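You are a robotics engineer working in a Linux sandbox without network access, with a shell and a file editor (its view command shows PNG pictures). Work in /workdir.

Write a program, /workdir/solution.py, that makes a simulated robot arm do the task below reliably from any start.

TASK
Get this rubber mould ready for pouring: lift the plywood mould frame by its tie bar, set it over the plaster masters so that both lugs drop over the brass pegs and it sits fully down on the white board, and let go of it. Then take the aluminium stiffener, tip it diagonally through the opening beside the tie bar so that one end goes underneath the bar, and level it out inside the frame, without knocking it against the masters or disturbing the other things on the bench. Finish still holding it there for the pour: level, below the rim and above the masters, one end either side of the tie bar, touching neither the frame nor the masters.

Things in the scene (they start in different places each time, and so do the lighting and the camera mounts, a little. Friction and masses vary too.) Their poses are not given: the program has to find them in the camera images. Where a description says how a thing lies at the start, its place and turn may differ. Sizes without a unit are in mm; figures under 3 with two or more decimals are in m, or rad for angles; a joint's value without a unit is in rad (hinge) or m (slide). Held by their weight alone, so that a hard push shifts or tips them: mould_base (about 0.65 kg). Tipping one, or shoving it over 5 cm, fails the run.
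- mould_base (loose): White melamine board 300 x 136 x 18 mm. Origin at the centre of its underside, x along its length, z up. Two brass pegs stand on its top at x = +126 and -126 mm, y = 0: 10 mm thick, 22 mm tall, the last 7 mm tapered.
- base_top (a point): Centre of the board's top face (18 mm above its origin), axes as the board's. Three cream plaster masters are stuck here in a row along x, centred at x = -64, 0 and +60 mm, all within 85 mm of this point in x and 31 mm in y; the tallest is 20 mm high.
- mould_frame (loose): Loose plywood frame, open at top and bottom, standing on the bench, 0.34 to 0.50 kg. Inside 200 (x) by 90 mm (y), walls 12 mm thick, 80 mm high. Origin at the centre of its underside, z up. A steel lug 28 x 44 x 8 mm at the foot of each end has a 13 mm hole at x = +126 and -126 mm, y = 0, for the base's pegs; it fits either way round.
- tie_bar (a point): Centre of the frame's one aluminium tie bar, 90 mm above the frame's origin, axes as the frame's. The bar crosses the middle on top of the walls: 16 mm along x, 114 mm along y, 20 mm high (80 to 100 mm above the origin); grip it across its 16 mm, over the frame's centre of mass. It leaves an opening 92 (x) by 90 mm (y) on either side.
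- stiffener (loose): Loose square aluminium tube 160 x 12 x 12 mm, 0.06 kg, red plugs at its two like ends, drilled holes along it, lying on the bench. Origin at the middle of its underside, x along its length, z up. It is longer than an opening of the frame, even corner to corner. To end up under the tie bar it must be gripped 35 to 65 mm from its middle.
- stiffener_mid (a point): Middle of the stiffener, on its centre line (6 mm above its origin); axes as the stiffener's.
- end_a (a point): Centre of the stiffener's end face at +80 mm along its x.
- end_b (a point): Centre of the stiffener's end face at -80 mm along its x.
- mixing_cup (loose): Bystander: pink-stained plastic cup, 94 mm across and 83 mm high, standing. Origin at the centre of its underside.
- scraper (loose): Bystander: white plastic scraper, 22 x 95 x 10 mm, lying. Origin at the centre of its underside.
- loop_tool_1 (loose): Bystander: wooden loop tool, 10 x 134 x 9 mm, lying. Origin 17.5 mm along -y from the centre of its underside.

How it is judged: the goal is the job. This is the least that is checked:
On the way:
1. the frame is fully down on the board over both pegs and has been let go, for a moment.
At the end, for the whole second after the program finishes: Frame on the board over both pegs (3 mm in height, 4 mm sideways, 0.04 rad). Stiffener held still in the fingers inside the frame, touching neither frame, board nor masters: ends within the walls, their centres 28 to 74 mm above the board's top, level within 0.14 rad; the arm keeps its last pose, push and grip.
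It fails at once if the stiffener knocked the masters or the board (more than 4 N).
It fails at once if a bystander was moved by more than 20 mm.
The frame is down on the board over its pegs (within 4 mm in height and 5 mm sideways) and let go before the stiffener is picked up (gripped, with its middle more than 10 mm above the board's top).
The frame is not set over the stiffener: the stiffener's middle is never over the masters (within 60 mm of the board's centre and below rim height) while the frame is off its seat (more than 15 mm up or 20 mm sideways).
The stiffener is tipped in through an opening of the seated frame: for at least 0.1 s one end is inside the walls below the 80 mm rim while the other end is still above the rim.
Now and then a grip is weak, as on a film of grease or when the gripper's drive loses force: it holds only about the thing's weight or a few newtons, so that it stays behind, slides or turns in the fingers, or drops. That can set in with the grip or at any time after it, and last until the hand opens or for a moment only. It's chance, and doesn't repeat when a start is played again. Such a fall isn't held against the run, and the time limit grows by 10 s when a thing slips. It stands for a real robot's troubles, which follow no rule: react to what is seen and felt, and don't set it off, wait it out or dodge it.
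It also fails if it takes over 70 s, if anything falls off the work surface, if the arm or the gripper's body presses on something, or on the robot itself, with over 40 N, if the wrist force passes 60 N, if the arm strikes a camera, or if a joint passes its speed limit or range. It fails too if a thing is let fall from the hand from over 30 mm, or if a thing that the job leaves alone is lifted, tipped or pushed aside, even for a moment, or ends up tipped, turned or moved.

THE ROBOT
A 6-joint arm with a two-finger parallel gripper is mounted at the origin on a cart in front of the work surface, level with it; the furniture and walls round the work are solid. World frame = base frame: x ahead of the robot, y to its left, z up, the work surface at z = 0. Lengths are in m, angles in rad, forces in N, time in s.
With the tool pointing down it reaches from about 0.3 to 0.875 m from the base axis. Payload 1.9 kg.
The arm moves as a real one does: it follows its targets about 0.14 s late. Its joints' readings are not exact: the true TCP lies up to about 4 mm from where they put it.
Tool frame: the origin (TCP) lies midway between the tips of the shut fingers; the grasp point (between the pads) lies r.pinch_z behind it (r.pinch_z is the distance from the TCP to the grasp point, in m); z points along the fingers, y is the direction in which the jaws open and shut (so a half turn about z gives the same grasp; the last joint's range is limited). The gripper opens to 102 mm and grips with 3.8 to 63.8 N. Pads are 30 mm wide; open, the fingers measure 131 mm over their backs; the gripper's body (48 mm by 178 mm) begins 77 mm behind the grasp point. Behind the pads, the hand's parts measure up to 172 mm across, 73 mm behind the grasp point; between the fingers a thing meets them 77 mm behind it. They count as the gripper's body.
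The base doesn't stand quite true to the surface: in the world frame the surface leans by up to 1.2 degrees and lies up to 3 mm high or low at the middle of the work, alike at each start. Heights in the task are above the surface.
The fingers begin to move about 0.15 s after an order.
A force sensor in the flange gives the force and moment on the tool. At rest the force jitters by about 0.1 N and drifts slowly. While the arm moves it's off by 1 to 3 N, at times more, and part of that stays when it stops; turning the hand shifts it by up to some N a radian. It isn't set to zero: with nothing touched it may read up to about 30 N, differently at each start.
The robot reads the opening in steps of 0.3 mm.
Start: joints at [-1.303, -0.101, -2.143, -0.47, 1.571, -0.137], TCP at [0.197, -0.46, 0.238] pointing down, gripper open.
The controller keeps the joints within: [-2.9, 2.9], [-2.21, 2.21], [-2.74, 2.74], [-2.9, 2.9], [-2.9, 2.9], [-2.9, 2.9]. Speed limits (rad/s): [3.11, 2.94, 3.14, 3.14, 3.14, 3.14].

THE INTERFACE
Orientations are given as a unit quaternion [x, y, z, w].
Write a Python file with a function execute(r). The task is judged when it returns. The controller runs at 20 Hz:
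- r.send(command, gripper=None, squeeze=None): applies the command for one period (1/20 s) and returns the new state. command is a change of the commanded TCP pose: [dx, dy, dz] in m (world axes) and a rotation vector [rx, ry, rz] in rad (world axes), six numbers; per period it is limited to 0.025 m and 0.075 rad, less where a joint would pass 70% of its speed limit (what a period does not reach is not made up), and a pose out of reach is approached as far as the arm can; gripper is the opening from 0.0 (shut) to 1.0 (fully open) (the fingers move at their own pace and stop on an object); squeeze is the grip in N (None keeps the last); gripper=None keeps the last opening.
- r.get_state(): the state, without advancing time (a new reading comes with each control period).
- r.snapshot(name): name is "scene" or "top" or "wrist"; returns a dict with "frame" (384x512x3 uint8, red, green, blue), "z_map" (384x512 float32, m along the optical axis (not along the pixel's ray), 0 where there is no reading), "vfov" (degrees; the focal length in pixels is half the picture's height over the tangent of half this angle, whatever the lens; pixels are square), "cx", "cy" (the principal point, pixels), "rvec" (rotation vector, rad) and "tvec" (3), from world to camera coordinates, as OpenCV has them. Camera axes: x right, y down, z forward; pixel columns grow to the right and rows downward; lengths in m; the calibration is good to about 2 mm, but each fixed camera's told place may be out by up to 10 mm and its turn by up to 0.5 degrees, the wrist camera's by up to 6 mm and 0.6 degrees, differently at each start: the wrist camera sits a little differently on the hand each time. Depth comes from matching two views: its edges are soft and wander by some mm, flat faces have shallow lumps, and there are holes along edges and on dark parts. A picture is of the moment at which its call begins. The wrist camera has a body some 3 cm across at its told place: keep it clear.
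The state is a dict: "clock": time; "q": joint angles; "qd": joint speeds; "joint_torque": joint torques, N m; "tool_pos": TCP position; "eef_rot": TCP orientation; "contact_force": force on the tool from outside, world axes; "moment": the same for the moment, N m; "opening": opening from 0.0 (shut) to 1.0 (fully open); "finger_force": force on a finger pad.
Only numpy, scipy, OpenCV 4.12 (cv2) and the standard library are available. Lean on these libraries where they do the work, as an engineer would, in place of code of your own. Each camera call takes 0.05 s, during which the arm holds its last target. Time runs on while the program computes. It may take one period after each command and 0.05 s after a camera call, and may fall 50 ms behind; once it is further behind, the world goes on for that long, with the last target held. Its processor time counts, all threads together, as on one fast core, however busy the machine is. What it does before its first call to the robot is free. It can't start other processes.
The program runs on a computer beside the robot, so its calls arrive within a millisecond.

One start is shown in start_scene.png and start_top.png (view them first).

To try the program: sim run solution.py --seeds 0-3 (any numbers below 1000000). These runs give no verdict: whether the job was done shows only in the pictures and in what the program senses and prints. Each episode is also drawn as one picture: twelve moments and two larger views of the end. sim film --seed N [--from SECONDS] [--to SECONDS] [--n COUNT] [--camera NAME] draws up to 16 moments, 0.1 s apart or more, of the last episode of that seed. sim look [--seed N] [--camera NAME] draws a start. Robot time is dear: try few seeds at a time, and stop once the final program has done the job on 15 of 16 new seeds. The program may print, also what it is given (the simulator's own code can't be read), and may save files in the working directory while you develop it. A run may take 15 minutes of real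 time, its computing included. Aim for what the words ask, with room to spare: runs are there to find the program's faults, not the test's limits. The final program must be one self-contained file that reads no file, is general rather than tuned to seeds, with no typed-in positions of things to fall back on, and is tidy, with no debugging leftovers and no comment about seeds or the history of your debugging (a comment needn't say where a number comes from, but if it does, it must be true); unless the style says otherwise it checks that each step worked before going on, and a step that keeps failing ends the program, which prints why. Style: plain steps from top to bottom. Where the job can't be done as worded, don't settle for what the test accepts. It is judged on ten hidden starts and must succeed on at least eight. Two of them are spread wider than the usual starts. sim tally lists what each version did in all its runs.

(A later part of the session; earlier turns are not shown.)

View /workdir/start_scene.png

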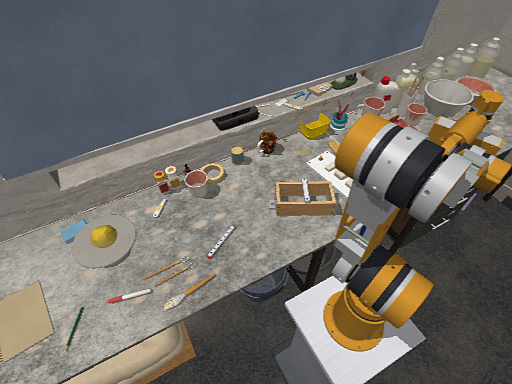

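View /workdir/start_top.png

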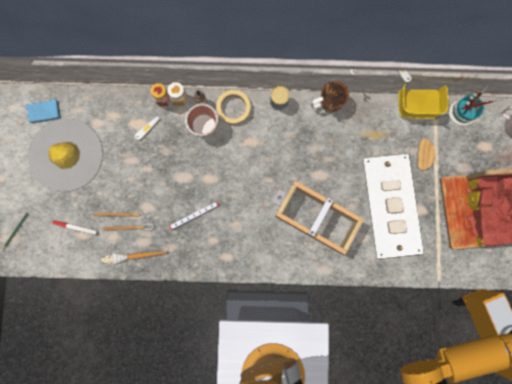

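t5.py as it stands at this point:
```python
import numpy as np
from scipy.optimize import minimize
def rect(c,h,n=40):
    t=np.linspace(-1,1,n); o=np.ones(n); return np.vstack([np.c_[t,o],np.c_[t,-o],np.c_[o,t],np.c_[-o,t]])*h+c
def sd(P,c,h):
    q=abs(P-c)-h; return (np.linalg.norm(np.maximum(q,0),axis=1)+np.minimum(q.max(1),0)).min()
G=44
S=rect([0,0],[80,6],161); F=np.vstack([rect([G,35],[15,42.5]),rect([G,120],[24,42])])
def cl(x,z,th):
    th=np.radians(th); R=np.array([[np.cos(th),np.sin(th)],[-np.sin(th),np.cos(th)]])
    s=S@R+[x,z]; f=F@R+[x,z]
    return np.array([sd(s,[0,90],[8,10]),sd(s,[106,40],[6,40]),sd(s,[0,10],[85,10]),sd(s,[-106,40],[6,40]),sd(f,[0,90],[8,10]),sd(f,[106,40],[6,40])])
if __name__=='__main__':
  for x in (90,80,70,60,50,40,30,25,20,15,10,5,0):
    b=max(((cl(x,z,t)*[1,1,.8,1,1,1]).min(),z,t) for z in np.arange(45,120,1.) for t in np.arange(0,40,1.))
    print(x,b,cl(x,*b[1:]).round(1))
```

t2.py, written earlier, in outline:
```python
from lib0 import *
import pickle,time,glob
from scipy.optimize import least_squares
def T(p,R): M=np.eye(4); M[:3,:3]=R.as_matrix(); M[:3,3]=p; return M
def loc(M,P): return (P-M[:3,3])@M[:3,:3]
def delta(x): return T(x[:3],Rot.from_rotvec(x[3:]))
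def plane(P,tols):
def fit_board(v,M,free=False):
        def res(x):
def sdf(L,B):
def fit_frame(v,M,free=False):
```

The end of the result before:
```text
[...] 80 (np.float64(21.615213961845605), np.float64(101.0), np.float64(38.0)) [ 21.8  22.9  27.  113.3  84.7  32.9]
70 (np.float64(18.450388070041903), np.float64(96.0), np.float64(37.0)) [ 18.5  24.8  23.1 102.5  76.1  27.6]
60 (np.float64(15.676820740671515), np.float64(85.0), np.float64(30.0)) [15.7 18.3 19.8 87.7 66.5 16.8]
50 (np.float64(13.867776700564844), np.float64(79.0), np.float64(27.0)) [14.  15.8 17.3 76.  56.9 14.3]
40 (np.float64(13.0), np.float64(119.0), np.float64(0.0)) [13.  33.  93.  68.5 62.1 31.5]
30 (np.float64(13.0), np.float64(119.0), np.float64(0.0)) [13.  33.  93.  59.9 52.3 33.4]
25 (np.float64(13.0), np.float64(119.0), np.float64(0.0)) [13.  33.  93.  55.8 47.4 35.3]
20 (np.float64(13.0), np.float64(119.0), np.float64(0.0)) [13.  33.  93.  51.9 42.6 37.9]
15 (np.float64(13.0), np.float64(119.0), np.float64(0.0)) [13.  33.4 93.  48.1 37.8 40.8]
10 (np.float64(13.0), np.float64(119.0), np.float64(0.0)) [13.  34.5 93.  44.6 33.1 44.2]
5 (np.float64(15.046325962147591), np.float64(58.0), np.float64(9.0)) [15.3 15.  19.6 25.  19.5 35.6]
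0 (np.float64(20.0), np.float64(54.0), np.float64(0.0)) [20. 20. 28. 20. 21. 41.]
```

```bash
cd /workdir; python3 -c "
from t5 import *
for x in (50,45,40,35,30,25,20,15,10,5,2):
    b=max(((cl(x,z,t)*[1,1,.8,1,1,1]).min(),z,t) for z in np.arange(45,85,1.) for t in np.arange(0,36,1.))
    print(x,b[1],b[2],cl(x,*b[1:]).round(1))
"
cat lib0.py > g2.py; cat >> g2.py <<'E'
import pickle
def down(yaw): return Rot.from_euler('z',yaw)*Rot.from_euler('x',np.pi)
def execute(r):
    fr,bo,C=survey(r.snapshot('top'))
    s=r.get_state(); cmd=[s['tool_pos'].copy(),Rot.from_quat(s['eef_rot'])]; shots={}
    def move(p,R,v=.25,w=1.):
        dp=np.array(p)-cmd[0]; dr=(R*cmd[1].inv()).as_rotvec()
        n=int(max(np.linalg.norm(dp)/v,np.linalg.norm(dr)/w,.3)*1.5*20)+1
        u=np.linspace(0,1,n+1); u=np.diff(3*u*u-2*u**3)
        for k in u:
            cmd[0]=cmd[0]+dp*k; cmd[1]=Rot.from_rotvec(dr*k)*cmd[1]; r.send(np.r_[dp*k,dr*k])
    def wait(n,**k):
        for i in range(n): s=r.send(np.zeros(6),**k)
        return s
    shots['start']=(r.snapshot('wrist'),r.get_state())
    st,sa=C[0][5],C[0][6]; p=st+.035*np.array([-np.sin(sa),np.cos(sa)])
    move([*p,.2],down(sa)); wait(1,gripper=0); move([*p,.02],down(sa)); s=wait(12); shots['a']=(r.snapshot('wrist'),s); f0=s['contact_force'][2]
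    for i in range(120):
        s=r.send([0,0,-.0003,0,0,0]); f=s['contact_force'][2]-f0
        if s['tool_pos'][2]<.006: print(round(s['tool_pos'][2]*1e3,2),round(20-.3*i,1),round(f,1),end=' | ')
        if f>10:break
    shots['b']=(r.snapshot('wrist'),s)
    pickle.dump(shots,open('d/g2.pkl','wb'))
E
sim run g2.py --seeds 0; python3 -c "
from t2 import *
exec(open('t4.py').read().split('for f in')[0])
S=pickle.load(open('d/g2.pkl','rb')); print(cal(*S['start']))
for k in 'ab':
  s=S[k][1]; H=T(s['tool_pos'],Rot.from_quat(s['eef_rot'])); v=View(S[k][0]); L=loc(H,v.W[v.z>0]); L=L[(abs(L[:,0])<.05)&(abs(L[:,1])<.05)&(L[:,2]>-.012)]
  c,sd=plane(L,(.005,.002,.002)); print(k,s['tool_pos']*1e3,c*1e3)
"
```

```text
50 79.0 27.0 [14.  15.8 17.3 76.  56.9 14.3]
45 77.0 26.0 [12.9 15.4 16.5 70.5 52.2 13.9]
40 75.0 25.0 [12.1 14.8 15.8 65.  47.4 13.3]
35 73.0 24.0 [11.4 14.  15.  59.5 42.7 13. ]
30 70.0 22.0 [11.5 11.  14.5 53.6 38.2 13.5]
25 69.0 22.0 [10.6 11.9 13.5 48.6 33.2 18. ]
20 67.0 21.0 [10.4 10.5 12.7 43.2 28.4 22.3]
15 65.0 20.0 [10.5 10.3 12.  37.8 23.6 27. ]
10 62.0 16.0 [11.9 11.4 14.2 31.4 20.5 31.2]
5 58.0 9.0 [15.3 15.  19.6 25.  19.5 35.6]
2 56.0 0.0 [18. 18. 30. 22. 23. 39.]
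seed 0: ran (12.06 s, 0.26 s of it while the program computed)
  peaks (forces smoothed over 0.04 s; joint_speed as a share of its limit): {'wrist_N': 37.16, 'joint_speed': 0.23}
  printed:
    5.8 5.0 0.5 | 5.49 4.7 0.8 | 5.2 4.4 0.9 | 4.9 4.1 0.7 | 4.6 3.8 0.9 | 4.3 3.5 1.0 | 4.01 3.2 0.8 | 3.69 2.9 0.5 | 3.42 2.6 0.6 | 3.07 2.3 0.5 | 2.77 2.0 0.9 | 2.53 1.7 0.7 | 2.17 1.4 0.6 | 1.88 1.1 0.7 | 1.6 0.8 0.8 | 1.31 0.5 0.5 | 1.02 0.2 5.1 | 0.95 -0.1 19.2 | 
seed 0 drawn, picture: /workdir/pics/film_9_0.png
1 run
(array([ 14.43,  53.48,  -5.67, -29.56,  14.34, -48.09,  -6.81, -30.35]), np.float64(2.695202323275584), np.float64(101.56822344053124))
a [505.95 332.15  21.2 ] [-4.06  1.47 18.66]
b [505.69 332.05   0.95] [-4.72  2.53 -1.6 ]
```

```bash
cd /workdir; cat > solution.py <<'E'
"""Seat the mould frame on its pegs, then hold the stiffener inside it.

Poses are 4x4 matrices, lengths in m. The top camera says roughly where things
are; everything precise is fitted to the wrist camera's depth. The steps of the
job are in execute(), at the end.
"""
import itertools

import cv2
import numpy as np
from numpy.linalg import inv, norm
from scipy.optimize import least_squares
from scipy.spatial import cKDTree
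from scipy.spatial.transform import Rotation


class Failure(Exception):
    """The job can't go on."""


class Setback(Exception):
    """A step didn't work and is to be tried again."""


# ---------------------------------------------------------------- poses

def shift(x=0.0, y=0.0, z=0.0):
    pose = np.eye(4)
    pose[:3, 3] = x, y, z
    return pose


def turn(x=0.0, y=0.0, z=0.0):
    pose = np.eye(4)
    pose[:3, :3] = Rotation.from_rotvec([x, y, z]).as_matrix()
    return pose


def rotvec(pose):
    return Rotation.from_matrix(pose[:3, :3]).as_rotvec()


def local(pose, points):
    return (points - pose[:3, 3]) @ pose[:3, :3]


def placed(pose, points):
    return points @ pose[:3, :3].T + pose[:3, 3]


def gap(a, b):
    """Distance and angle between two poses."""
    return norm(a[:3, 3] - b[:3, 3]), norm(rotvec(inv(a) @ b))


def heading(pose):
    return np.arctan2(pose[1, 0], pose[0, 0])


def upright(pose, z):
    """The pose's place and heading, level and at height z."""
    return shift(*pose[:2, 3], z) @ turn(z=heading(pose))


def twist(hand):
    """The hand's heading from straight away from the base: about the last joint's angle."""
    angle = heading(hand) - np.arctan2(hand[1, 3], hand[0, 3])
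    return (angle + np.pi) % (2 * np.pi) - np.pi


def between(a, b, share):
    """A hand pose on the way from a to b that never winds the last joint through its stop."""
    yaw_a, yaw_b = (np.arctan2(p[1, 3], p[0, 3]) + twist(p) for p in (a, b))
    lean_a, lean_b = turn(z=-yaw_a) @ a, turn(z=-yaw_b) @ b
    pose = (turn(z=yaw_a + share * (yaw_b - yaw_a)) @ lean_a
            @ turn(*share * rotvec(inv(lean_a) @ lean_b)))
    pose[:3, 3] = a[:3, 3] + share * (b[:3, 3] - a[:3, 3])
    return pose


def either_way(pose):
    return pose, pose @ turn(z=np.pi)


# ---------------------------------------------------------------- sizes

PERIOD = 0.05
TRIES = 4
MAX_TWIST = 2.6
FULL_OPENING = 0.102
DOWN = turn(x=np.pi)
ACROSS = turn(z=-np.pi / 2) @ DOWN      # hand pointing down, jaws along a thing's x

BOARD_HALF = np.array([0.150, 0.068])   # a board pose is that of its top face
BOARD_THICK = 0.018
PEG_HEIGHT = 0.022
BAR_HEIGHT = 0.090
FRAME_BOXES = np.array([                # centre, half size
    [0, 0.051, 0.04, 0.112, 0.006, 0.04], [0, -0.051, 0.04, 0.112, 0.006, 0.04],
    [0.106, 0, 0.04, 0.006, 0.057, 0.04], [-0.106, 0, 0.04, 0.006, 0.057, 0.04],
    [0, 0, BAR_HEIGHT, 0.008, 0.057, 0.01]])
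TUBE_HALF = 0.080                       # a stiffener pose is that of its middle
TUBE_RADIUS = 0.006
TUBE_GRIP = 0.044                       # from its middle, towards its +x end

# The stiffener's way in, in the frame's axes: x and z of its middle (mm) and its
# slope (degrees). It stays about 10 mm or more from bar, walls and masters.
WAY_IN = [(108, 175, 36), (88, 109, 37), (70, 94, 34), (60, 85, 30), (50, 79, 27),
          (35, 73, 24), (20, 67, 21), (15, 65, 20), (10, 62, 16), (5, 58, 9), (2, 53, 0)]


def box_distance(points, boxes):
    """Signed distance from each point to the nearest box."""
    q = abs(points[:, None] - boxes[:, :3]) - boxes[:, 3:]
    return (norm(np.maximum(q, 0), axis=-1) + np.minimum(q.max(-1), 0)).min(1)


def surface(boxes, step=0.003):
    """Points and normals covering the outside of a set of boxes."""
    points, normals = [], []
    for box, axis, side in itertools.product(boxes, range(3), (-1, 1)):
        ticks = [np.linspace(-h + 0.001, h - 0.001, int(2 * h / step) + 1) for h in box[3:]]
        ticks[axis] = [side * box[3 + axis]]
        face = np.stack(np.meshgrid(*ticks), -1).reshape(-1, 3) + box[:3]
        normal = side * np.eye(3)[axis]
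        face = face[box_distance(face + 0.0005 * normal, boxes) > 0]
        points.append(face)
        normals.append(np.tile(normal, (len(face), 1)))
    return np.vstack(points), np.vstack(normals)


FRAME_POINTS, FRAME_NORMALS = surface(FRAME_BOXES)


# ---------------------------------------------------------------- seeing

def told_camera(snap):
    return inv(shift(*snap["tvec"]) @ turn(*snap["rvec"]))


class View:
    """A picture with a 3D point per pixel, in the axes that the camera's pose is given in."""

    def __init__(self, snap, camera):
        self.camera, self.rgb, self.depth = camera, snap["frame"], snap["z_map"]
        rows, cols = self.depth.shape
        self.focal = rows / 2 / np.tan(np.radians(snap["vfov"]) / 2)
        self.centre = np.array([snap["cx"], snap["cy"]])
        rays = np.dstack(np.meshgrid((np.arange(cols) - snap["cx"]) / self.focal,
                                     (np.arange(rows) - snap["cy"]) / self.focal, [1.0]))
        self.points = cv2.transform(rays * self.depth[..., None], camera[:3])
        self.valid = self.depth > 0
        jump = cv2.morphologyEx(self.depth, cv2.MORPH_GRADIENT, np.ones((3, 3), np.uint8))
        self.smooth = self.valid & (jump < 0.035 * self.depth)

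    def cloud(self, every):
        return self.points[::every, ::every][self.smooth[::every, ::every]]

    def probe(self, points):
        """For those points that have a reading: the colour there, and how far behind it is."""
        ahead = local(self.camera, points)
        pixels = np.rint(ahead[:, :2] / ahead[:, 2:] * self.focal + self.centre).astype(int)
        seen = ((pixels >= 0) & (pixels < self.depth.shape[::-1])).all(1)
        col, row = pixels[seen].T
        read = self.valid[row, col]
        return self.rgb[row, col][read], (self.depth[row, col] - ahead[seen, 2])[read]

    def red(self, least):
        r, g, b = cv2.split(self.rgb.astype(np.float32))
        return (self.valid & (r - np.maximum(g, b) > least * ((r + g + b) / 3 + 20))
                & (g - b < 0.5 * (r - g)))


def trimmed_fit(x, y, tolerances):
    """Coefficients of y = x . slope + offset, leaving out what lies beyond each tolerance."""
    terms = np.column_stack([x, np.ones(len(y))])
    fit = np.append(np.zeros(terms.shape[1] - 1), np.median(y))
    for tolerance in tolerances:
        near = abs(terms @ fit - y) < tolerance
        fit = np.linalg.lstsq(terms[near], y[near], rcond=None)[0]
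    return fit


def relief(view):
    """The view's points up to 0.2 m above the bench, as x, y and height above it."""
    points = view.points[view.valid]
    low = points[::9][abs(points[::9, 2]) < 0.05]
    low = low[(low[:, 0] > 0.33) & (low[:, 0] < 0.8)]
    bench = trimmed_fit(low[:, :2], low[:, 2], (0.015, 0.008, 0.005, 0.004))
    points[:, 2] -= points[:, :2] @ bench[:2] + bench[2]
    return points[abs(points[:, 2]) < 0.2]


def match_outline(points, outline):
    """Level pose at which the points best fill outline(|x|, |y|) -> (filled, empty), or None."""
    cell, corner, shape = 0.004, np.array([0.2, -0.7]), (180, 350)
    cells = np.rint((points[:, :2] - corner) / cell).astype(int)
    cells = cells[((cells >= 0) & (cells < shape)).all(1)]
    grid = np.zeros(shape, np.float32)
    grid[tuple(cells.T)] = 1
    x, y = np.mgrid[-45:46, -45:46] * cell
    best, pose = 0.45, None
    for yaw in np.radians(np.arange(-90, 90, 4)):
        filled, empty = outline(abs(x * np.cos(yaw) + y * np.sin(yaw)),
                                abs(y * np.cos(yaw) - x * np.sin(yaw)))
        kernel = np.float32(filled / filled.sum() - empty / empty.sum())
        score = cv2.filter2D(grid, -1, kernel, borderType=cv2.BORDER_CONSTANT)
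        if score.max() > best:
            place = corner + cell * np.array(np.unravel_index(score.argmax(), shape))
            best, pose = score.max(), shift(*place) @ turn(z=yaw)
    return pose


def spot_board(view):
    points = relief(view)
    pose = match_outline(
        points[(points[:, 2] > 0.011) & (points[:, 2] < 0.048)],
        lambda x, y: ((x < 0.15) & (y < 0.068),
                      (x < 0.17) & (y < 0.088) & ((x > 0.154) | (y > 0.072))))
    return None if pose is None else shift(z=BOARD_THICK) @ pose


def spot_frame(view):
    points = relief(view)
    return match_outline(
        points[(points[:, 2] > 0.06) & (points[:, 2] < 0.15)],
        lambda x, y: ((x < 0.112) & (y < 0.057) & ((x > 0.1) | (y > 0.045) | (x < 0.008)),
                      (x > 0.02) & (x < 0.09) & (y < 0.035)
                      | (x < 0.135) & (y < 0.08) & ((x > 0.122) | (y > 0.067))))


def spot_tube(view):
    """Rough pose of a grey ridge between two red spots a stiffener's length apart, or None."""
    count, labels, stats, _ = cv2.connectedComponentsWithStats(np.uint8(view.red(0.22)))
    spots = []
    for label in range(1, count):
        col, row, width, height, area = stats[label]
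        box = np.s_[row:row + height, col:col + width]
        own = labels[box] == label
        pixel = np.median(view.depth[box][own]) / view.focal
        if 0.003 < np.sqrt(area) * pixel and max(width, height) * pixel < 0.03:
            spots.append(np.median(view.points[box][own], axis=0))
    line = np.outer(np.linspace(-0.068, 0.068, 40), [1, 0, 0])
    best, pose = 0.003, None
    for a, b in itertools.combinations(spots, 2):
        length = norm(b - a)
        if abs(length - 0.156) > 0.012:
            continue
        top = (shift(*(a + b) / 2) @ turn(z=np.arctan2(b[1] - a[1], b[0] - a[0]))
               @ turn(y=np.arcsin((a[2] - b[2]) / length)))
        colour, behind = view.probe(placed(top, line))
        _, beside = view.probe(placed(top, np.vstack([line + [0, y, 0] for y in (-0.014, 0.014)])))
        if min(len(behind), len(beside)) < 20 or abs(np.median(behind)) > 0.012:
            continue
        tint = np.percentile(np.ptp(colour, axis=1) / (colour.max(1) + 1.0), 70)
        ridge = np.median(beside) - np.median(behind)
        if tint < 0.25 and ridge > best:
            best, pose = ridge, top @ shift(z=-TUBE_RADIUS)
    return pose


def fit_board(view, pose):
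    """The board's pose from its top face and its edges, or None."""
    for reach in (0.025, 0.008, 0.003):
        face = local(pose, view.cloud(3))
        face = face[(abs(face) < [*BOARD_HALF, 0.014]).all(1)]
        if len(face) < 300:
            return None
        slope_x, slope_y, height = trimmed_fit(face[:, :2], face[:, 2], (0.005, 0.003, 0.002))
        pose = pose @ shift(z=height) @ turn(slope_y, -slope_x)

        # An edge is where the depth passes half the board's thickness.
        points, eye = local(pose, view.points), local(pose, view.camera[:3, 3])
        level = np.where(view.valid, points[..., 2] + BOARD_THICK / 2, 1.0)
        edge = []
        for a, b in ((np.s_[:-1], np.s_[1:]), (np.s_[:, :-1], np.s_[:, 1:])):
            step = (level[a] * level[b] < 0) & (np.maximum(level[a], level[b]) < 0.012)
            share = (level[a][step] / (level[a][step] - level[b][step]))[:, None]
            edge.append(points[a][step] * (1 - share) + points[b][step] * share)
        edge = np.vstack(edge)
        edge = edge[abs((abs(edge[:, :2]) - BOARD_HALF).max(1)) < reach]
        axis = (abs(edge[:, :2]) - BOARD_HALF).argmax(1)
        if (axis == 0).sum() < 15 or (axis == 1).sum() < 100:
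            return None
        own = np.arange(len(edge)), axis
        side = np.sign(edge[own])
        # Where the side face is hidden, that depth is a blur across the top edge.
        hidden = side * (eye[axis] - edge[own]) < 0
        edge[hidden] = eye + (edge[hidden] - eye) * eye[2] / (eye[2] - edge[hidden, 2:])

        def misfit(x):
            return side * local(shift(*x[:2]) @ turn(z=x[2]), edge)[own] - BOARD_HALF[axis]

        x = least_squares(misfit, np.zeros(3), loss="soft_l1", f_scale=0.001).x
        pose = pose @ shift(*x[:2]) @ turn(z=x[2])
    return pose


def fit_frame(view, pose, reaches=(0.03, 0.015, 0.008, 0.004)):
    """The frame's pose by point-to-plane matching of the faces towards the camera, or None."""
    facing = ((local(pose, view.camera[:3, 3]) - FRAME_POINTS) * FRAME_NORMALS).sum(1) > 0
    model, normals = FRAME_POINTS[facing], FRAME_NORMALS[facing]
    tree, cloud = cKDTree(model, balanced_tree=False), view.cloud(6)
    for reach in np.repeat(reaches, 3):
        points = local(pose, cloud)
        points = points[(points[:, 2] > 0.024)                              # over the masters
                        & (abs(points[:, :2]) > [0.03, 0.02]).any(1)]       # not the fingers
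        distance, nearest = tree.query(points, distance_upper_bound=reach)
        points, nearest = points[distance < reach], nearest[distance < reach]
        if len(points) < 100:
            return None
        normal = normals[nearest]
        error = ((points - model[nearest]) * normal).sum(1)
        weight = 1 / np.hypot(1, error / (reach / 4))
        terms = np.hstack([normal, np.cross(points, normal)])
        x = np.linalg.lstsq(terms * weight[:, None], error * weight, rcond=1e-3)[0]
        pose = pose @ shift(*x[:3]) @ turn(*x[3:])
    _, behind = view.probe(placed(pose, model))
    confirmed, missing = (abs(behind) < 0.004).sum(), (behind > 0.008).sum()
    return pose if confirmed > max(1500, 5 * missing) else None


def find_frame(view):
    pose = spot_frame(view)
    if pose is None:
        return None
    points = local(pose, view.cloud(3))
    rim = points[(abs(points) < [0.12, 0.065, 0.15]).all(1) & (points[:, 2] > 0.06), 2]
    return fit_frame(view, pose @ shift(z=np.percentile(rim, 65) - 0.08), (0.04, 0.025, 0.015, 0.008, 0.004))


def find_tube(view):
    """The lying stiffener's pose from its plugs and its top face, or None."""
    pose = spot_tube(view)
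    if pose is None:
        return None
    for _ in range(2):
        points = local(pose, view.points[view.valid]) - [0, 0, TUBE_RADIUS]
        points = points[(abs(points) < [0.072, 0.011, 0.008]).all(1)]
        middle = points[abs(points[:, 1]) < 0.004]
        if len(middle) < 100:
            return None
        rise, height = trimmed_fit(middle[:, 0], middle[:, 2], (0.005, 0.002))
        top = points[abs(points[:, 2] - rise * points[:, 0] - height) < 0.002]
        yaw, aside = np.polyfit(top[:, 0], top[:, 1], 1)
        pose = pose @ shift(0, aside, height) @ turn(0, -rise, yaw)
    return pose


def tube_in_hand(view, _):
    """The stiffener's pose in the hand's axes, or None. The pads leave it x, z and pitch."""
    plug = view.points[view.red(0.6)]
    plug = plug[(abs(plug[:, 1]) < 0.009) & (norm(plug, axis=1) < 0.09) & (plug[:, 2] < 0.03)]
    if len(plug) < 20:
        return None
    plug = plug[:, ::2] * [1, -1]                       # x and height over the finger tips
    centre = np.median(plug, axis=0)
    strip = view.cloud(2)
    strip = strip[abs(strip[:, 1]) < 0.004][:, ::2] * [1, -1] - centre
    strip = strip[(norm(strip, axis=1) < 0.08) & (strip[:, 0] < -0.004)]

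    # The top face is the line by the plug with the most points on it.
    slopes = np.radians(np.arange(-30, 45))
    votes = np.array([np.histogram(strip @ [-np.sin(a), np.cos(a)], 8, (-0.004, 0.012))[0]
                      for a in slopes])
    row, col = np.unravel_index(votes.argmax(), votes.shape)
    top = strip[abs(strip @ [-np.sin(slopes[row]), np.cos(slopes[row])]
                    + 0.003 - 0.002 * col) < 0.0025]
    if len(top) > 60 and np.ptp(top[:, 0]) > 0.03:
        rise, height = trimmed_fit(top[:, 0], top[:, 1], (0.04, 0.0015, 0.0015))
        slope = np.arctan(rise)
        on_axis = centre + [0, height - TUBE_RADIUS / np.cos(slope)]
    else:                                               # seen end on: it hangs from the pads
        slope, on_axis = np.arctan2(centre[1] - TUBE_RADIUS, centre[0]), centre
    along = np.array([np.cos(slope), np.sin(slope)])
    middle = on_axis + along * (np.percentile((plug - on_axis) @ along, 85) - TUBE_HALF)
    return DOWN @ shift(middle[0], 0, middle[1]) @ turn(y=-slope)


def frame_in_hand(view, hold):
    return fit_frame(view, hold, (0.015, 0.004))


# ---------------------------------------------------------------- moving

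class Arm:
    def __init__(self, r):
        self.r = r
        self.target = self.hand()
        self.mount = self.calibrate_camera()

    def hand(self):
        state = self.r.get_state()
        return shift(*state["tool_pos"]) @ turn(*Rotation.from_quat(state["eef_rot"]).as_rotvec())

    def opening(self):
        return self.r.get_state()["opening"] * FULL_OPENING

    def lift_force(self):
        return self.r.get_state()["contact_force"][2]

    def calibrate_camera(self):
        """The wrist camera's pose on the hand, corrected by where it sees the open fingers."""
        hand, snap = self.hand(), self.r.snapshot("wrist")
        mount = inv(hand) @ told_camera(snap)
        points = View(snap, mount).cloud(1)
        points = points[(abs(points - [0, 0, -0.027]) < [0.03, 0.08, 0.042]).all(1)]
        found = []
        for finger in points[points[:, 1] > 0], points[points[:, 1] < 0]:
            if len(finger) < 1000:
                raise Failure("the wrist camera doesn't see the fingers")
            x, y, z = finger.T
            front, tip = np.median(x[x > np.percentile(x, 98) - 0.002]), np.percentile(z, 99.8)
            pad = np.median(y[(abs(z - tip + 0.012) < 0.008) & (x < front - 0.003)])
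            found.append((front, pad, tip))
        front, middle, _ = np.mean(found, axis=0)
        # The fingers are 30 mm wide; their depth readings end 4 mm short of the tips.
        return shift(0.015 - front, -middle, -0.004 - found[0][2]) @ mount

    def look(self):
        self.rest()
        hand = self.hand()
        return View(self.r.snapshot("wrist"), hand @ self.mount)

    def look_in_hand(self):
        return View(self.r.snapshot("wrist"), self.mount)

    def look_from_top(self):
        snap = self.r.snapshot("top")
        return View(snap, told_camera(snap))

    def step(self, pose):
        self.r.send([*pose[:3, 3] - self.target[:3, 3], *rotvec(pose @ inv(self.target))])
        self.target = pose

    def wait(self, seconds):
        for _ in range(round(seconds / PERIOD)):
            self.step(self.target)

    def jaws(self, opening, squeeze=None):
        self.r.send(np.zeros(6), gripper=opening / FULL_OPENING, squeeze=squeeze)

    def glide(self, goals, speed):
        """Move smoothly through the goals; after each period, yield how many are passed."""
        poses = [self.target, *goals]
        lengths = []
        for a, b in zip(poses, poses[1:]):
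            angle = 2 * gap(a, between(a, b, 0.5))[1]
            lengths.append(np.hypot(gap(a, b)[0], min(0.12 + 0.4 * speed, 0.26) * angle) + 1e-9)
        marks = np.cumsum([0, *lengths])
        seconds = max(1.5 * marks[-1] / speed, np.sqrt(6 * marks[-1] / 0.9))
        for t in np.linspace(0, 1, int(seconds / PERIOD) + 2)[1:]:
            done = (3 - 2 * t) * t * t * marks[-1]
            i = min(np.searchsorted(marks, done, "right") - 1, len(goals) - 1)
            self.step(between(poses[i], poses[i + 1], (done - marks[i]) / lengths[i]))
            yield i

    def move(self, *goals, speed=0.33):
        for _ in self.glide(goals, speed):
            pass

    def rest(self):
        """Let the arm catch up, and make up for any command that the controller cut short."""
        for _ in range(3):
            self.wait(0.35)
            distance, angle = gap(self.hand(), self.target)
            if distance < 0.005 and angle < 0.02:
                return
            goal, self.target = self.target, self.hand()
            self.move(goal, speed=0.1)
        raise Failure("the arm doesn't reach its target")

    def feel_way(self, goal, speed, force):
        """Move towards the goal; stop and return True if something pushes the hand up."""
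        unloaded = self.lift_force()
        for _ in itertools.chain(self.glide([goal], speed), (self.wait(PERIOD) for _ in range(4))):
            if self.lift_force() - unloaded > force:
                self.step(shift(z=0.0005) @ self.hand())
                return True
        return False

    def rise(self, z):
        if self.target[2, 3] < z:
            self.move(shift(z=z - self.target[2, 3]) @ self.target)

    def fly(self, goal):
        """Go to a pose, first rising over everything in the work area."""
        self.rise(0.155)
        self.move(goal)


class Load:
    """A thing in the fingers, watched by the wrist camera."""

    def __init__(self, arm, name, width, measure, hold, slack):
        self.arm, self.name, self.width, self.measure = arm, name, width, measure
        self.hold = self.meant = hold       # its pose in the hand's axes
        self.slack = slack                  # how far it may slide and turn and still be used
        self.slips = 0
        self.update()

    def pose(self):
        return self.arm.hand() @ self.hold

    def held(self):
        return abs(self.arm.opening() - self.width) < 0.006

    def update(self):
        hold = self.measure(self.arm.look_in_hand(), self.hold) if self.held() else None
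        if hold is None:
            raise Setback(f"the {self.name} is not where the fingers should hold it")
        self.hold = hold
        motion = hold @ inv(self.meant)
        if norm(motion[:3, 3]) > self.slack[0] or norm(rotvec(motion)) > self.slack[1]:
            raise Setback(f"the {self.name} has slipped too far in the fingers")

    def slipped(self):
        before = self.hold
        self.update()
        distance, angle = gap(before, self.hold)
        if distance < 0.002 and angle < 0.03:
            self.hold = before
            return False
        self.slips += 1
        print(f"the {self.name} moved {distance * 1000:.0f} mm, {angle:.2f} rad in the fingers")
        if self.slips > 2:
            raise Setback(f"the {self.name} keeps slipping")
        return True

    def carry(self, goals, speed):
        """Take the thing itself through the goals, making up for small slips."""
        while True:
            hold = self.hold
            hands = [goal @ inv(hold) for goal in goals]
            for count, passed in enumerate(self.arm.glide(hands, speed)):
                if (count % 5 == 4 or not self.held()) and self.slipped():
                    goals = [self.arm.target @ hold, *goals[passed:]]
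                    break
            else:
                return

    def steady(self, goal):
        """Come to rest with the thing at the goal."""
        self.arm.rest()
        while self.slipped():
            self.carry([goal], 0.05)
            self.arm.rest()


def search(arm, name, find, spot, near):
    """Find a thing with the wrist camera; near is a hand pose over where it should be."""
    for attempt in range(3):
        if attempt == 2:
            arm.fly(shift(0.2, -0.46, 0.3) @ turn(z=-1.2) @ DOWN)    # out of the top camera's way
            arm.rest()
            rough = spot(arm.look_from_top())
            if rough is None:
                break
            near = upright(min(either_way(rough), key=lambda p: abs(twist(p))), 0.22) @ DOWN
        arm.fly(shift(z=0.14 * (attempt == 1)) @ near)
        view = arm.look()
        pose = find(view)
        if pose is not None:
            return pose, view
    raise Failure(f"can't find the {name}")


# ---------------------------------------------------------------- the frame

def is_seated(frame, board):
    offset = inv(board) @ frame
    ends = placed(offset, np.array([[0.126, 0, 0], [-0.126, 0, 0]]))
    return (abs(ends[:, 2]).max() < 0.0025 and offset[2, 2] > np.cos(0.03)
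            and norm(abs(ends[:, :2]) - [0.126, 0], axis=1).max() < 0.005)


def facing_like(frame, board):
    """The frame's pose, the way round that needs the smaller turn and suits the wrist."""
    usable = [p for p in either_way(frame) if abs(twist(p @ ACROSS)) < MAX_TWIST]
    return min(usable, key=lambda p: gap(p, board)[1])


def carrying_height(clutter, frame, board):
    """Height for the frame's underside that clears everything on its way to the board."""
    tallest = max(board[2, 3] + PEG_HEIGHT, frame[2, 3])
    for share in np.linspace(0, 1, 12):
        pose = between(frame @ ACROSS, board @ ACROSS, share) @ inv(ACROSS)
        under = (abs(local(pose, clutter)[:, :2]) < [0.16, 0.08]).all(1)
        if under.sum() > 5:
            tallest = max(tallest, np.sort(clutter[under, 2])[-5] + 0.005)
    return tallest + 0.022


def grip_frame(arm, frame):
    grip = shift(z=BAR_HEIGHT - arm.r.pinch_z - 0.002) @ ACROSS
    arm.jaws(0.05)
    arm.move(frame @ shift(z=0.045) @ grip, frame @ grip, speed=0.2)
    arm.rest()
    arm.jaws(0, squeeze=40)
    arm.wait(0.45)
    return inv(grip)


def lower_onto_pegs(arm, load, board):
    """Lower the frame until it stands on the board; False if it stops short."""
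    over_pegs = board @ shift(z=PEG_HEIGHT + 0.007)
    load.carry([over_pegs], 0.1)
    load.steady(over_pegs)
    load.update()
    arm.move(over_pegs @ inv(load.hold), speed=0.03)
    arm.jaws(0, squeeze=14)             # a lighter grip yields if the lugs meet the pegs
    arm.wait(0.15)
    if not arm.feel_way(board @ shift(z=0.003) @ inv(load.hold), 0.035, 8):
        arm.feel_way(board @ shift(z=-0.002) @ inv(load.hold), 0.01, 3)
    return local(board, load.pose()[:3, 3])[2] < 0.006


def set_frame_down(arm, frame, bench_z):
    """Lower the frame, which is at that pose, onto whatever is under it."""
    height = placed(frame, FRAME_POINTS)[:, 2].min() - bench_z
    if arm.opening() > 0.01 and height > 0.002:
        arm.jaws(0, squeeze=14)
        arm.feel_way(shift(z=-height) @ arm.target, 0.06, 5)


def let_go(arm, opening):
    arm.jaws(opening)
    arm.wait(0.4)
    arm.move(arm.target @ shift(z=-0.04), speed=0.2)
    arm.jaws(FULL_OPENING if arm.target[2, 3] > 0.13 else opening)


# ---------------------------------------------------------------- the stiffener

def within_walls(tube, frame):
    return (abs(local(frame, tube[:3, 3])) < [0.1, 0.045, 0.1]).all()


def plan_tube_grip(tube, frame, view):
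    """Pose of the stiffener with +x at the end to grip, the hand's pose on it, and the opening.

    The gripper's body is wide and lower than the frame's rim when the fingers are at
    the bench, so beside the frame the hand leans away from it.
    """
    opening, inside = 0.026, within_walls(tube, frame)
    hand_boxes = np.array([[0, 0, -0.045, 0.015, opening / 2 + 0.012, 0.045],
                           [0, 0, -0.185, 0.024, 0.089, 0.1],
                           [0.085, -0.018, -0.17, 0.025, 0.025, 0.025]])
    seen = view.cloud(4)
    seen = seen[local(view.camera, seen)[:, 2] > 0.21]                     # not the hand itself
    own = local(tube, seen)
    seen = seen[(own[:, 2] > -0.001) & (abs(own[:, :2]) > [0.086, 0.011]).any(1)]
    obstacles = np.vstack([seen, placed(frame, FRAME_POINTS[::3])])
    obstacles = obstacles[norm(obstacles - tube[:3, 3], axis=1) < 0.26]

    options = []
    for pose in either_way(tube):
        if inside and pose[2, 0] < -0.15:                                  # its low end
            continue
        for reach, lean in itertools.product((TUBE_GRIP, 0.052, 0.06), np.radians(np.arange(-21, 22, 3))):
            tips = max(0.003, 0.0015 + (opening / 2 + 0.008) * abs(np.sin(lean)))
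            hand = pose @ shift(reach, 0, tips - TUBE_RADIUS) @ turn(x=lean) @ DOWN
            if abs(twist(hand)) < MAX_TWIST:
                cost = abs(lean) + 8 * (reach - TUBE_GRIP) + 0.03 * abs(twist(hand))
                options.append((cost, pose, hand))
    best = None
    for _, pose, hand in sorted(options, key=lambda option: option[0]):
        room = box_distance(local(hand, obstacles), hand_boxes).min(initial=1.0)
        if best is None or room > best[0]:
            best = room, pose, hand
        if room > 0.006:
            break
    if best is None or best[0] < 0.002:
        raise Failure("there is no room to grip the stiffener")
    return best[1], best[2], opening


def grip_tube(arm, tube, hand, opening):
    arm.jaws(opening)
    arm.move(shift(z=max(0.03, 0.14 - hand[2, 3])) @ hand)
    arm.move(hand @ shift(z=-0.045), hand @ shift(z=-0.008), speed=0.2)
    arm.rest()
    arm.feel_way(hand, 0.02, 4)
    arm.jaws(0, squeeze=50)
    arm.move(shift(z=0.001) @ arm.target, speed=0.005)      # so as not to press it down
    return shift(*local(hand, tube[:3, 3])) @ DOWN


def way_in(frame, tube):
    """The stiffener's poses from above the frame, or from where it lies in it, to its place."""
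    inside = within_walls(tube, frame)
    if inside:
        frame = max(either_way(frame), key=lambda p: p[:3, 0] @ tube[:3, 0])
    else:
        frame = min(either_way(frame), key=lambda p: abs(twist(p)))
    poses = [frame @ shift(x / 1000, 0, z / 1000) @ turn(y=-np.radians(slope))
             for x, z, slope in WAY_IN]
    if not inside:
        return poses, 0
    return poses, int(np.argmin([sum(np.multiply(gap(p, tube), [1, 0.05])) for p in poses]))


def back_out(arm, way, hold):
    """Retrace the way in from wherever the hand is on it."""
    hands = [pose @ inv(hold) for pose in way]
    nearest = int(np.argmin([gap(hand, arm.target)[0] for hand in hands]))
    if gap(hands[nearest], arm.target)[0] < 0.045:
        arm.move(*hands[nearest::-1], speed=0.08)


def lay_tube_down(arm, hand):
    """Put a slipped stiffener back on the bench, ending at the hand pose that picked it up.

    Its long end hangs down. With the least grip it pivots in the pads, so that end
    is stood on the bench and the hand swings down about it.
    """
    if gap(arm.target, hand)[0] > 0.06:
        arm.rise(0.26 if norm((arm.target - hand)[:2, 3]) > 0.02 else 0.15)
        level = upright(hand, hand[2, 3])
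        arm.move(level @ shift(-0.04, 0, arm.target[2, 3] - hand[2, 3]) @ DOWN)
        hold = tube_in_hand(arm.look_in_hand(), None)
        if hold is not None:
            end = placed(hold, np.array([-TUBE_HALF, 0, 0]))
            radius, droop = norm(end), np.arctan2(end[2], -end[0])
            arc = [level @ shift(radius * (np.cos(a) - 1), 0, radius * np.sin(a)) @ DOWN
                   for a in np.linspace(np.clip(droop, 0.2, np.pi / 2), 0.08, 8)]
            arm.move(shift(z=0.012) @ arc[0])
            arm.jaws(0, squeeze=4)
            arm.move(*arc, speed=0.12)
    arm.jaws(0, squeeze=4)
    arm.feel_way(shift(z=0.001) @ hand, 0.04, 10)


def is_in_place(tube, frame):
    ends = local(frame, placed(tube, np.array([[TUBE_HALF, 0, 0], [-TUBE_HALF, 0, 0]])))
    return (abs(ends - [0, 0, 0.052]) < [0.092, 0.02, 0.012]).all() and np.ptp(ends[:, 2]) < 0.01


# ---------------------------------------------------------------- the job

def do_job(r):
    arm = Arm(r)

    # 1. Find the three things roughly.
    top = arm.look_from_top()
    board, frame, tube = spot_board(top), spot_frame(top), spot_tube(top)
    for name, pose in (("board", board), ("frame", frame), ("stiffener", tube)):
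        if pose is None:
            raise Failure(f"the top camera doesn't show the {name}")
    clutter = relief(top)
    clutter = clutter[(clutter[:, 2] > 0.045)
                      & (abs(local(frame, clutter)[:, :2]) > [0.13, 0.075]).any(1)]
    board = min(either_way(board), key=lambda p: abs(twist(p @ ACROSS))
                + abs(twist(facing_like(frame, p) @ ACROSS)) + gap(facing_like(frame, p), p)[1])

    # 2. Set the frame over the pegs, until a look shows it fully down. The board is
    #    measured with the hand turned as it will be then, so that camera errors cancel.
    for attempt in range(TRIES + 1):
        arm.jaws(FULL_OPENING)
        arm.fly(upright(board, 0.19) @ ACROSS @ shift(-0.015, 0.018))
        view = arm.look()
        board = fit_board(view, board)
        if board is None:
            raise Failure("the wrist camera doesn't show the board")
        seated = fit_frame(view, board) if attempt else None
        if seated is not None and is_seated(seated, board):
            break
        if attempt == TRIES:
            raise Failure("the frame doesn't go down over the pegs")

        near = upright(facing_like(frame, board), 0.21) @ ACROSS
        frame, _ = search(arm, "frame", find_frame, spot_frame, near)
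        frame = start = facing_like(frame, board)
        height = carrying_height(clutter, start, board)
        hold = grip_frame(arm, start)
        try:
            load = Load(arm, "frame", 0.016, frame_in_hand, hold, slack=(0.009, 0.25))
            load.carry([shift(z=height - start[2, 3]) @ start], 0.12)
            load.carry([shift(z=height - board[2, 3]) @ board], 0.25)
            if not lower_onto_pegs(arm, load, board):
                arm.jaws(0, squeeze=40)
                load.update()
                load.carry([shift(z=height - board[2, 3]) @ board], 0.12)
                load.carry([shift(z=height - start[2, 3]) @ start], 0.25)
                raise Setback("the lugs missed the pegs")
        except Setback as why:
            print(f"{why}: setting it down to start again")
            set_frame_down(arm, arm.target @ hold, board[2, 3] - BOARD_THICK)
        frame = arm.target @ hold
        let_go(arm, 0.05)
    frame = seated

    # 3. Pick the stiffener up, tip it in under the tie bar and level it.
    for attempt in range(TRIES):
        arm.jaws(FULL_OPENING if arm.target[2, 3] > 0.13 else 0.03)
        near = upright(min(either_way(tube), key=lambda p: abs(twist(p))), 0.16) @ DOWN
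        tube, view = search(arm, "stiffener", find_tube, spot_tube, near)
        tube, hand, opening = plan_tube_grip(tube, frame, view)
        way, first = way_in(frame, tube)
        hold = grip_tube(arm, tube, hand, opening)
        try:
            load = Load(arm, "stiffener", 0.012, tube_in_hand, hold, slack=(0.009, 0.4))
            if first == 0:
                load.carry([shift(z=0.02) @ load.pose()], 0.1)
                load.steady(arm.target @ load.hold)
                load.carry([upright(tube, 0.17)], 0.25)
                load.carry(way[:1], 0.25)
                load.steady(way[0])
                load.carry(way[1:2], 0.12)
            load.carry(way[first or 2:], 0.055)
            load.steady(way[-1])
            if is_in_place(load.pose(), frame):
                print("done: the frame is seated and the stiffener is held level inside it")
                return
            raise Setback("the stiffener is not in its place")
        except Setback as why:
            print(f"{why}: starting again")
            if arm.opening() > 0.006:
                back_out(arm, way, hold)
            if arm.opening() > 0.006:
                lay_tube_down(arm, hand)
            tube = arm.target @ hold
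            let_go(arm, opening)
    raise Failure("the stiffener can't be brought into place")


def execute(r):
    try:
        do_job(r)
    except Failure as why:
        print(f"stopped: {why}")
E
cat > t6.py <<'E'
from solution import *
import pickle,glob,time
np.set_printoptions(precision=2,suppress=True,linewidth=200)
def show(M): return None if M is None else np.r_[M[:3,3]*1e3,Rotation.from_matrix(M[:3,:3]).as_euler('xyz',degrees=True)]
def V(s): return View(s,told_camera(s))
def tm(f,*a):
    t=time.process_time(); o=f(*a); return show(o),round(time.process_time()-t,3)
if __name__=='__main__':
  for f in sorted(glob.glob('d/start*')):
    d=pickle.load(open(f,'rb')); v=V(d['top']); print(*tm(spot_board,v),*tm(spot_frame,v),*tm(spot_tube,v))
    class R:
        def get_state(s): return d['s']
        def snapshot(s,n): return d[n]
    print(show(Arm(R()).mount))
  for f in sorted(glob.glob('d/g1*')):
    S,log,fr,bo,C=pickle.load(open(f,'rb'))
    for k in ('b26','b17','b10','b17r','b17rr'): print(k,*tm(fit_board,V(S[k][0]),shift(*bo[1],.018)@turn(z=bo[2])))
    for k in ('f20','f14','f08','fg'): print(k,*tm(find_frame,V(S[k][0])))
    t=time.process_time();v=V(S['fl'][0]);print(time.process_time()-t); print(*tm(frame_in_hand,v,shift(*fr[1],.065)@turn(z=fr[2])))
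    for k in ('s15','s08','b26','b17r'): print(k,*tm(find_tube,V(S[k][0])))
E
OMP_NUM_THREADS=1 OPENBLAS_NUM_THREADS=1 python3 t6.py
```

```text
[ 560. -208.   18.    0.    0.  -10.] 0.118 [536.  28.   0.   0.   0.  34.] 0.121 [ 492.18  282.83    8.88    0.      1.59 -149.13] 0.007
[  87.11  -20.5  -170.86  -16.48    0.06   90.  ]
[536.  48.  18.   0.   0.  10.] 0.119 [ 532. -316.    0.    0.    0.   54.] 0.116 [536.44 197.56  -3.65   0.    -0.37 165.58] 0.004
[  84.64  -15.38 -169.13  -16.48    0.06   90.  ]
[ 452. -240.   18.    0.    0.  -10.] 0.119 [592.  28.   0.   0.   0. -30.] 0.118 [494.4  298.58   3.86   0.    -2.21 162.53] 0.004
[  85.58  -21.19 -169.52  -16.48    0.06   90.  ]
[536.  64.  18.   0.   0.   2.] 0.118 [ 488. -236.    0.    0.    0.   10.] 0.119 [ 500.74  220.76    5.99    0.      1.32 -155.37] 0.004
[  82.23  -19.66 -169.18  -16.48    0.06   90.  ]
[448.  44.  18.   0.   0.  -6.] 0.117 [ 480. -184.    0.    0.    0.  -50.] 0.117 [ 541.45  269.85   -4.75    0.     -0.18 -112.31] 0.005
[  78.49  -20.84 -172.94  -16.48    0.06   90.01]
[ 560. -208.   18.    0.    0.  -10.] 0.118 [524.  80.   0.   0.   0. -50.] 0.116 [ 422.41  320.63  -11.84    0.      1.87 -129.62] 0.004
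[  81.47  -19.69 -175.62  -16.48    0.06   90.  ]
b26 [548.42  31.91  22.59  -0.38  -0.4   10.57] 0.031
b17 [546.99  31.89  22.51  -0.4   -0.41  10.55] 0.025
b10 None 0.024
b17r None 0.023
b17rr [541.57  30.57  22.62  -0.8   -0.23  10.68] 0.025
f20 [ 539.94 -330.43    6.94   -0.44    0.25   52.14] 0.136
f14 [ 539.82 -330.4     6.96   -0.6     0.21   52.18] 0.137
f08 None 0.143
fg [ 545.99 -323.72    6.95   -0.52    0.17   50.48] 0.142
0.0029921210000001253
[ 545.01 -322.76   66.88   -0.28    0.03   50.22] 0.01
s15 [545.74 186.3    9.36   0.     0.37 166.03] 0.022
s08 [545.38 186.13   9.41  -0.     0.32 165.88] 0.021
b26 [546.64 181.82   9.84   0.03   0.47 165.64] 0.021
b17r [542.31 184.75   9.32  -0.     0.25 165.72] 0.021
b26 [ 449.52 -246.03   24.56   -0.4    -0.86  -10.75] 0.027
b17 [ 447.99 -245.38   24.54   -0.37   -0.87  -10.8 ] 0.026
b10 None 0.023
b17r None 0.021
b17rr [ 451.29 -247.91   24.62   -0.72    0.    -10.77] 0.025
f20 [588.5   25.59   5.1   -0.15  -1.06 -29.66] 0.134
f14 [587.61  25.92   5.14  -0.08  -1.05 -29.82] 0.134
f08 [586.9   26.12   5.15  -0.11  -1.03 -29.9 ] 0.142
fg [589.75  24.59   5.09  -0.14  -1.05 -29.9 ] 0.136
0.002150600999999863
[588.08  24.73  65.22  -0.32  -0.69 -29.89] 0.008
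s15 [488.67 295.43   8.86   0.     0.45 163.1 ] 0.021
s08 [488.55 294.79   8.83   0.     0.4  162.98] 0.022
b26 None 0.002
b17r None 0.002
```

```bash
cd /workdir; python3 - <<'E'
s=open('solution.py').read()
s=s.replace('''        def misfit(x):
            return side * local(shift(*x[:2]) @ turn(z=x[2]), edge)[own] - BOARD_HALF[axis]

        x = least_squares(misfit, np.zeros(3), loss="soft_l1", f_scale=0.001).x
''','''        def misfit(x):                  # x, y, heading, and how much the blur trims the edges
            moved = local(shift(*x[:2]) @ turn(z=x[2]), edge)
            return np.append(side * moved[own] - (BOARD_HALF - x[3:])[axis], x[3:] - 0.0007)

        x = least_squares(misfit, np.zeros(5), loss="soft_l1", f_scale=0.001).x
''')
open('solution.py','w').write(s)
open('dbg.py','w').write(s.replace("        if (axis == 0).sum() < 15","        print(reach,(axis==0).sum(),(axis==1).sum(),pose[:3,3])\n        if (axis == 0).sum() < 15").replace("    return pose if confirmed","    print(confirmed,missing,pose[:3,3])\n    return pose if confirmed"))
E
sed 's/from solution/from dbg/' t6.py > t7.py; OMP_NUM_THREADS=1 python3 t7.py | sed -n 13,50p
```

```text
0.025 332 737 [0.54 0.05 0.02]
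0.008 331 689 [0.55 0.03 0.02]
0.003 259 624 [0.55 0.03 0.02]
b26 [548.72  31.87  22.59  -0.38  -0.4   10.58] 0.04
0.025 420 940 [0.54 0.05 0.02]
0.008 411 826 [0.55 0.03 0.02]
0.003 111 561 [0.55 0.03 0.02]
b17 [548.86  31.61  22.52  -0.4   -0.41  10.54] 0.029
0.025 374 965 [0.54 0.05 0.02]
0.008 327 908 [0.55 0.03 0.02]
0.003 8 556 [0.55 0.03 0.02]
b10 None 0.028
0.025 163 827 [0.54 0.05 0.02]
0.008 184 757 [0.54 0.04 0.02]
0.003 5 736 [0.54 0.04 0.02]
b17r None 0.027
0.025 428 711 [0.54 0.05 0.02]
0.008 374 743 [0.54 0.03 0.02]
0.003 155 489 [0.54 0.03 0.02]
b17rr [539.9   31.34  22.6   -0.8   -0.23  10.67] 0.03
5055 808 [ 0.54 -0.33  0.01]
f20 [ 539.94 -330.43    6.94   -0.44    0.25   52.14] 0.133
5046 407 [ 0.54 -0.33  0.01]
f14 [ 539.82 -330.4     6.96   -0.6     0.21   52.18] 0.135
1956 1859 [ 0.54 -0.33  0.02]
f08 None 0.142
4756 240 [ 0.55 -0.32  0.01]
fg [ 545.99 -323.72    6.95   -0.52    0.17   50.48] 0.14
0.002777791000000196
4290 550 [ 0.55 -0.32  0.07]
[ 545.01 -322.76   66.88   -0.28    0.03   50.22] 0.01
s15 [545.74 186.3    9.36   0.     0.37 166.03] 0.023
s08 [545.38 186.13   9.41  -0.     0.32 165.88] 0.022
b26 [546.64 181.82   9.84   0.03   0.47 165.64] 0.021
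b17r [542.31 184.75   9.32  -0.     0.25 165.72] 0.022
0.025 321 708 [ 0.45 -0.24  0.02]
0.008 322 683 [ 0.45 -0.25  0.02]
0.003 185 584 [ 0.45 -0.25  0.02]
```

```bash
cd /workdir; python3 - <<'E'
s=open('solution.py').read()
a=s.index("        edge = edge[abs((abs(edge[:, :2])"); b=s.index("        def misfit")
s=s[:a]+'''        # Where the side face is hidden, that depth is a blur across the top edge.
        axis = (abs(edge[:, :2]) - BOARD_HALF).argmax(1)
        across = edge[np.arange(len(edge)), axis]
        hidden = across * (eye[axis] - across) < 0
        edge[hidden] = eye + (edge[hidden] - eye) * eye[2] / (eye[2] - edge[hidden, 2:])
        near = abs((abs(edge[:, :2]) - BOARD_HALF).max(1)) < reach
        edge, axis, side = edge[near], axis[near], np.sign(across[near])
        if (axis == 0).sum() < 15 or (axis == 1).sum() < 100:
            return None
        own = np.arange(len(edge)), axis

'''+s[b:]
s=s.replace('''view.probe(placed(pose, model))
    confirmed, missing = (abs(behind) < 0.004).sum(), (behind > 0.008).sum()
    return pose if confirmed > max(1500, 5 * missing) else None''','''view.probe(placed(pose, model[normals[:, 2] > 0]))       # the rim and the bar
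    confirmed, missing = (abs(behind) < 0.004).sum(), (behind > 0.01).sum()
    return pose if confirmed > max(400, 2 * missing) else None''')
open('solution.py','w').write(s)
open('dbg.py','w').write(s.replace("    return pose if confirmed","    print(confirmed,missing,pose[:3,3])\n    return pose if confirmed"))
E
OMP_NUM_THREADS=1 python3 t7.py | sed -n 13,70p
cat > devtail.py <<'E'

# ---- dev recording wrapper
import pickle as _pk, time as _tm
_execute=execute
_P=print
class _Rec:
    def __init__(s,r): s.r=r; s.pinch_z=r.pinch_z; s.log=[]; s.shots=[]; s.marks=[]
    def get_state(s): return s.r.get_state()
    def send(s,c,**k):
        if FAULT: k=FAULT(s,k)
        st=s.r.send(c,**k); s.log.append((st,np.array(c),k)); return st
    def snapshot(s,n):
        st=s.r.get_state(); o=s.r.snapshot(n); s.shots.append((n,st,o)); return o
def _fmt(M):
    if isinstance(M,np.ndarray) and M.shape==(4,4): return np.array2string(np.r_[M[:3,3]*1e3,Rotation.from_matrix(M[:3,:3]).as_euler('xyz',degrees=True)],precision=1,suppress_small=True)
    if isinstance(M,tuple): return ' '.join(_fmt(m) for m in M)
    return str(M) if isinstance(M,(bool,float,np.bool_,type(None))) else ''
def _wrap(name,fn=None):
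    f=globals()[name]
    def g(*a,**k):
        _R.marks.append((name,_R.get_state()['clock']))
        o=f(*a,**k); print(name,fn(o,*a) if fn else _fmt(o)); return o
    globals()[name]=g
def print(*a): _P('[%.1f]'%_R.get_state()['clock'],*a)
FAULT=None
def execute(r):
    global _R
    _R=_Rec(r)
    for n in ('fit_board','find_frame','find_tube','carrying_height','set_frame_down','back_out','lay_tube_down'): _wrap(n)
    _wrap('is_seated',lambda o,f,b:(o,_fmt(inv(b)@f)))
    _wrap('is_in_place',lambda o,t,f:(o,_fmt(inv(f)@t)))
    _wrap('lower_onto_pegs',lambda o,a,l,b:(o,_fmt(inv(b)@l.pose()),_fmt(l.hold)))
    _wrap('plan_tube_grip',lambda o,*a:_fmt(inv(o[0])@o[1]@DOWN)+' twist %.2f'%twist(o[1]))
    _wrap('grip_tube'); _wrap('grip_frame',lambda o,*a:'')
    try: _execute(_R)
    finally:
        st=r.get_state(); _R.snapshot('wrist')
        ff=np.array([(s['finger_force'],s['opening']) for s,_,_ in _R.log])
        name='d/run_%d.pkl'%(_tm.time()*1000%1e8); print(name,'ff',round(st['finger_force'],1),'open',round(st['opening']*102,1),'qmax',np.abs([s['q'] for s,_,_ in _R.log]).max(0).round(2))
        _pk.dump((_R.log,_R.shots,_R.marks),open(name,'wb'))
E
cat solution.py devtail.py > dev.py; time sim run dev.py --seeds 0-1
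```

```text
b26 [548.55  31.93  22.59  -0.38  -0.4   10.59] 0.037
b17 [548.11  31.82  22.52  -0.4   -0.41  10.55] 0.031
b10 [547.75  31.71  22.49  -0.38  -0.4   10.59] 0.033
b17r [544.35  35.45  22.52  -0.51  -0.11  10.61] 0.032
b17rr [540.44  30.87  22.61  -0.8   -0.23  10.69] 0.033
1035 98 [ 0.54 -0.33  0.01]
f20 [ 539.94 -330.43    6.94   -0.44    0.25   52.14] 0.14
965 67 [ 0.54 -0.33  0.01]
f14 [ 539.82 -330.4     6.96   -0.6     0.21   52.18] 0.149
5 611 [ 0.54 -0.33  0.02]
f08 None 0.147
775 39 [ 0.55 -0.32  0.01]
fg [ 545.99 -323.72    6.95   -0.52    0.17   50.48] 0.143
0.0025159710000002278
760 48 [ 0.55 -0.32  0.07]
[ 545.01 -322.76   66.88   -0.28    0.03   50.22] 0.009
s15 [545.74 186.3    9.36   0.     0.37 166.03] 0.022
s08 [545.38 186.13   9.41  -0.     0.32 165.88] 0.022
b26 [546.64 181.82   9.84   0.03   0.47 165.64] 0.022
b17r [542.31 184.75   9.32  -0.     0.25 165.72] 0.022
b26 [ 449.84 -246.12   24.56   -0.4    -0.86  -10.73] 0.027
b17 [ 448.81 -245.93   24.56   -0.37   -0.87  -10.8 ] 0.025
b10 [ 447.66 -245.66   24.58   -0.37   -0.86  -10.82] 0.027
b17r [ 448.97 -247.55   24.54   -0.09   -0.27  -10.71] 0.025
b17rr [ 450.36 -247.33   24.62   -0.72    0.    -10.79] 0.026
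1007 126 [0.59 0.03 0.01]
f20 [588.5   25.59   5.1   -0.15  -1.06 -29.66] 0.131
945 80 [0.59 0.03 0.01]
f14 [587.61  25.92   5.14  -0.08  -1.05 -29.82] 0.142
690 49 [0.59 0.03 0.01]
f08 [586.9   26.12   5.15  -0.11  -1.03 -29.9 ] 0.147
684 42 [0.59 0.02 0.01]
fg [589.75  24.59   5.09  -0.14  -1.05 -29.9 ] 0.143
0.0020326410000000017
676 40 [0.59 0.02 0.07]
[588.08  24.73  65.22  -0.32  -0.69 -29.89] 0.008
s15 [488.67 295.43   8.86   0.     0.45 163.1 ] 0.021
s08 [488.55 294.79   8.83   0.     0.4  162.98] 0.023
b26 None 0.002
b17r None 0.002
seed 0: ran (18.32 s, 0.37 s of it while the program computed)
  peaks (forces smoothed over 0.04 s; joint_speed as a share of its limit): {'wrist_N': 4.8, 'joint_speed': 0.29}
  printed:
    [4.1] fit_board [ 447.9 -246.7   23.1    0.7   -0.   169.3]
    [6.2] find_frame [586.2  24.7   3.6  -0.6  -0.1 -29.7]
    [6.2] carrying_height 0.06708185743863757
    [8.1] grip_frame 
    [14.6] lower_onto_pegs (np.True_, '[-0.8  0.3 -0.1 -0.   0.1  0. ]', '[  0.5  -0.7  77.4 179.8   0.3 -90.1]')
    [17.0] fit_board None
    [17.0] stopped: the wrist camera doesn't show the board
    [17.0] d/run_14431161.pkl ff 0.0 open 101.9 qmax [1.3  0.45 2.28 0.97 1.57 2.03]
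seed 1: ran (27.95 s, 0.5 s of it while the program computed)
  peaks (forces smoothed over 0.04 s; joint_speed as a share of its limit): {'wrist_N': 36.78, 'joint_speed': 0.34}
  printed:
    [3.6] fit_board [545.   31.7  20.9  -0.4  -0.4  10.7]
    [6.0] find_frame [ 537.7 -332.7    5.4   -0.4    0.2   52.1]
    [6.0] carrying_height 0.06488450465940544
    [7.9] grip_frame 
    [8.3] the frame moved 2 mm, 0.00 rad in the fingers
    [8.6] the frame is not where the fingers should hold it: setting it down to start again
    [9.1] set_frame_down None
    [12.8] fit_board [545.   31.5  20.9  -0.4  -0.4  10.6]
    [15.2] find_frame [ 539.6 -334.3    5.4   -0.5    0.2   52.2]
    [15.2] carrying_height 0.06492774894753761
    [17.1] grip_frame 
    [24.2] lower_onto_pegs (np.True_, '[ 0.7 -0.3 -0.4 -0.1 -0.1  0. ]', '[  -0.8   -0.3   77.6 -179.9    0.1  -90.2]')
    [26.6] fit_board None
    [26.6] stopped: the wrist camera doesn't show the board
    [26.6] d/run_14453049.pkl ff 0.0 open 101.9 qmax [1.3  0.54 2.41 0.94 1.57 1.38]
seed 0 drawn, picture: /workdir/pics/film_11_0.png
seed 1 drawn, picture: /workdir/pics/film_11_1.png
2 run

real	0m44.953s
user	0m0.020s
sys	0m0.008s
```

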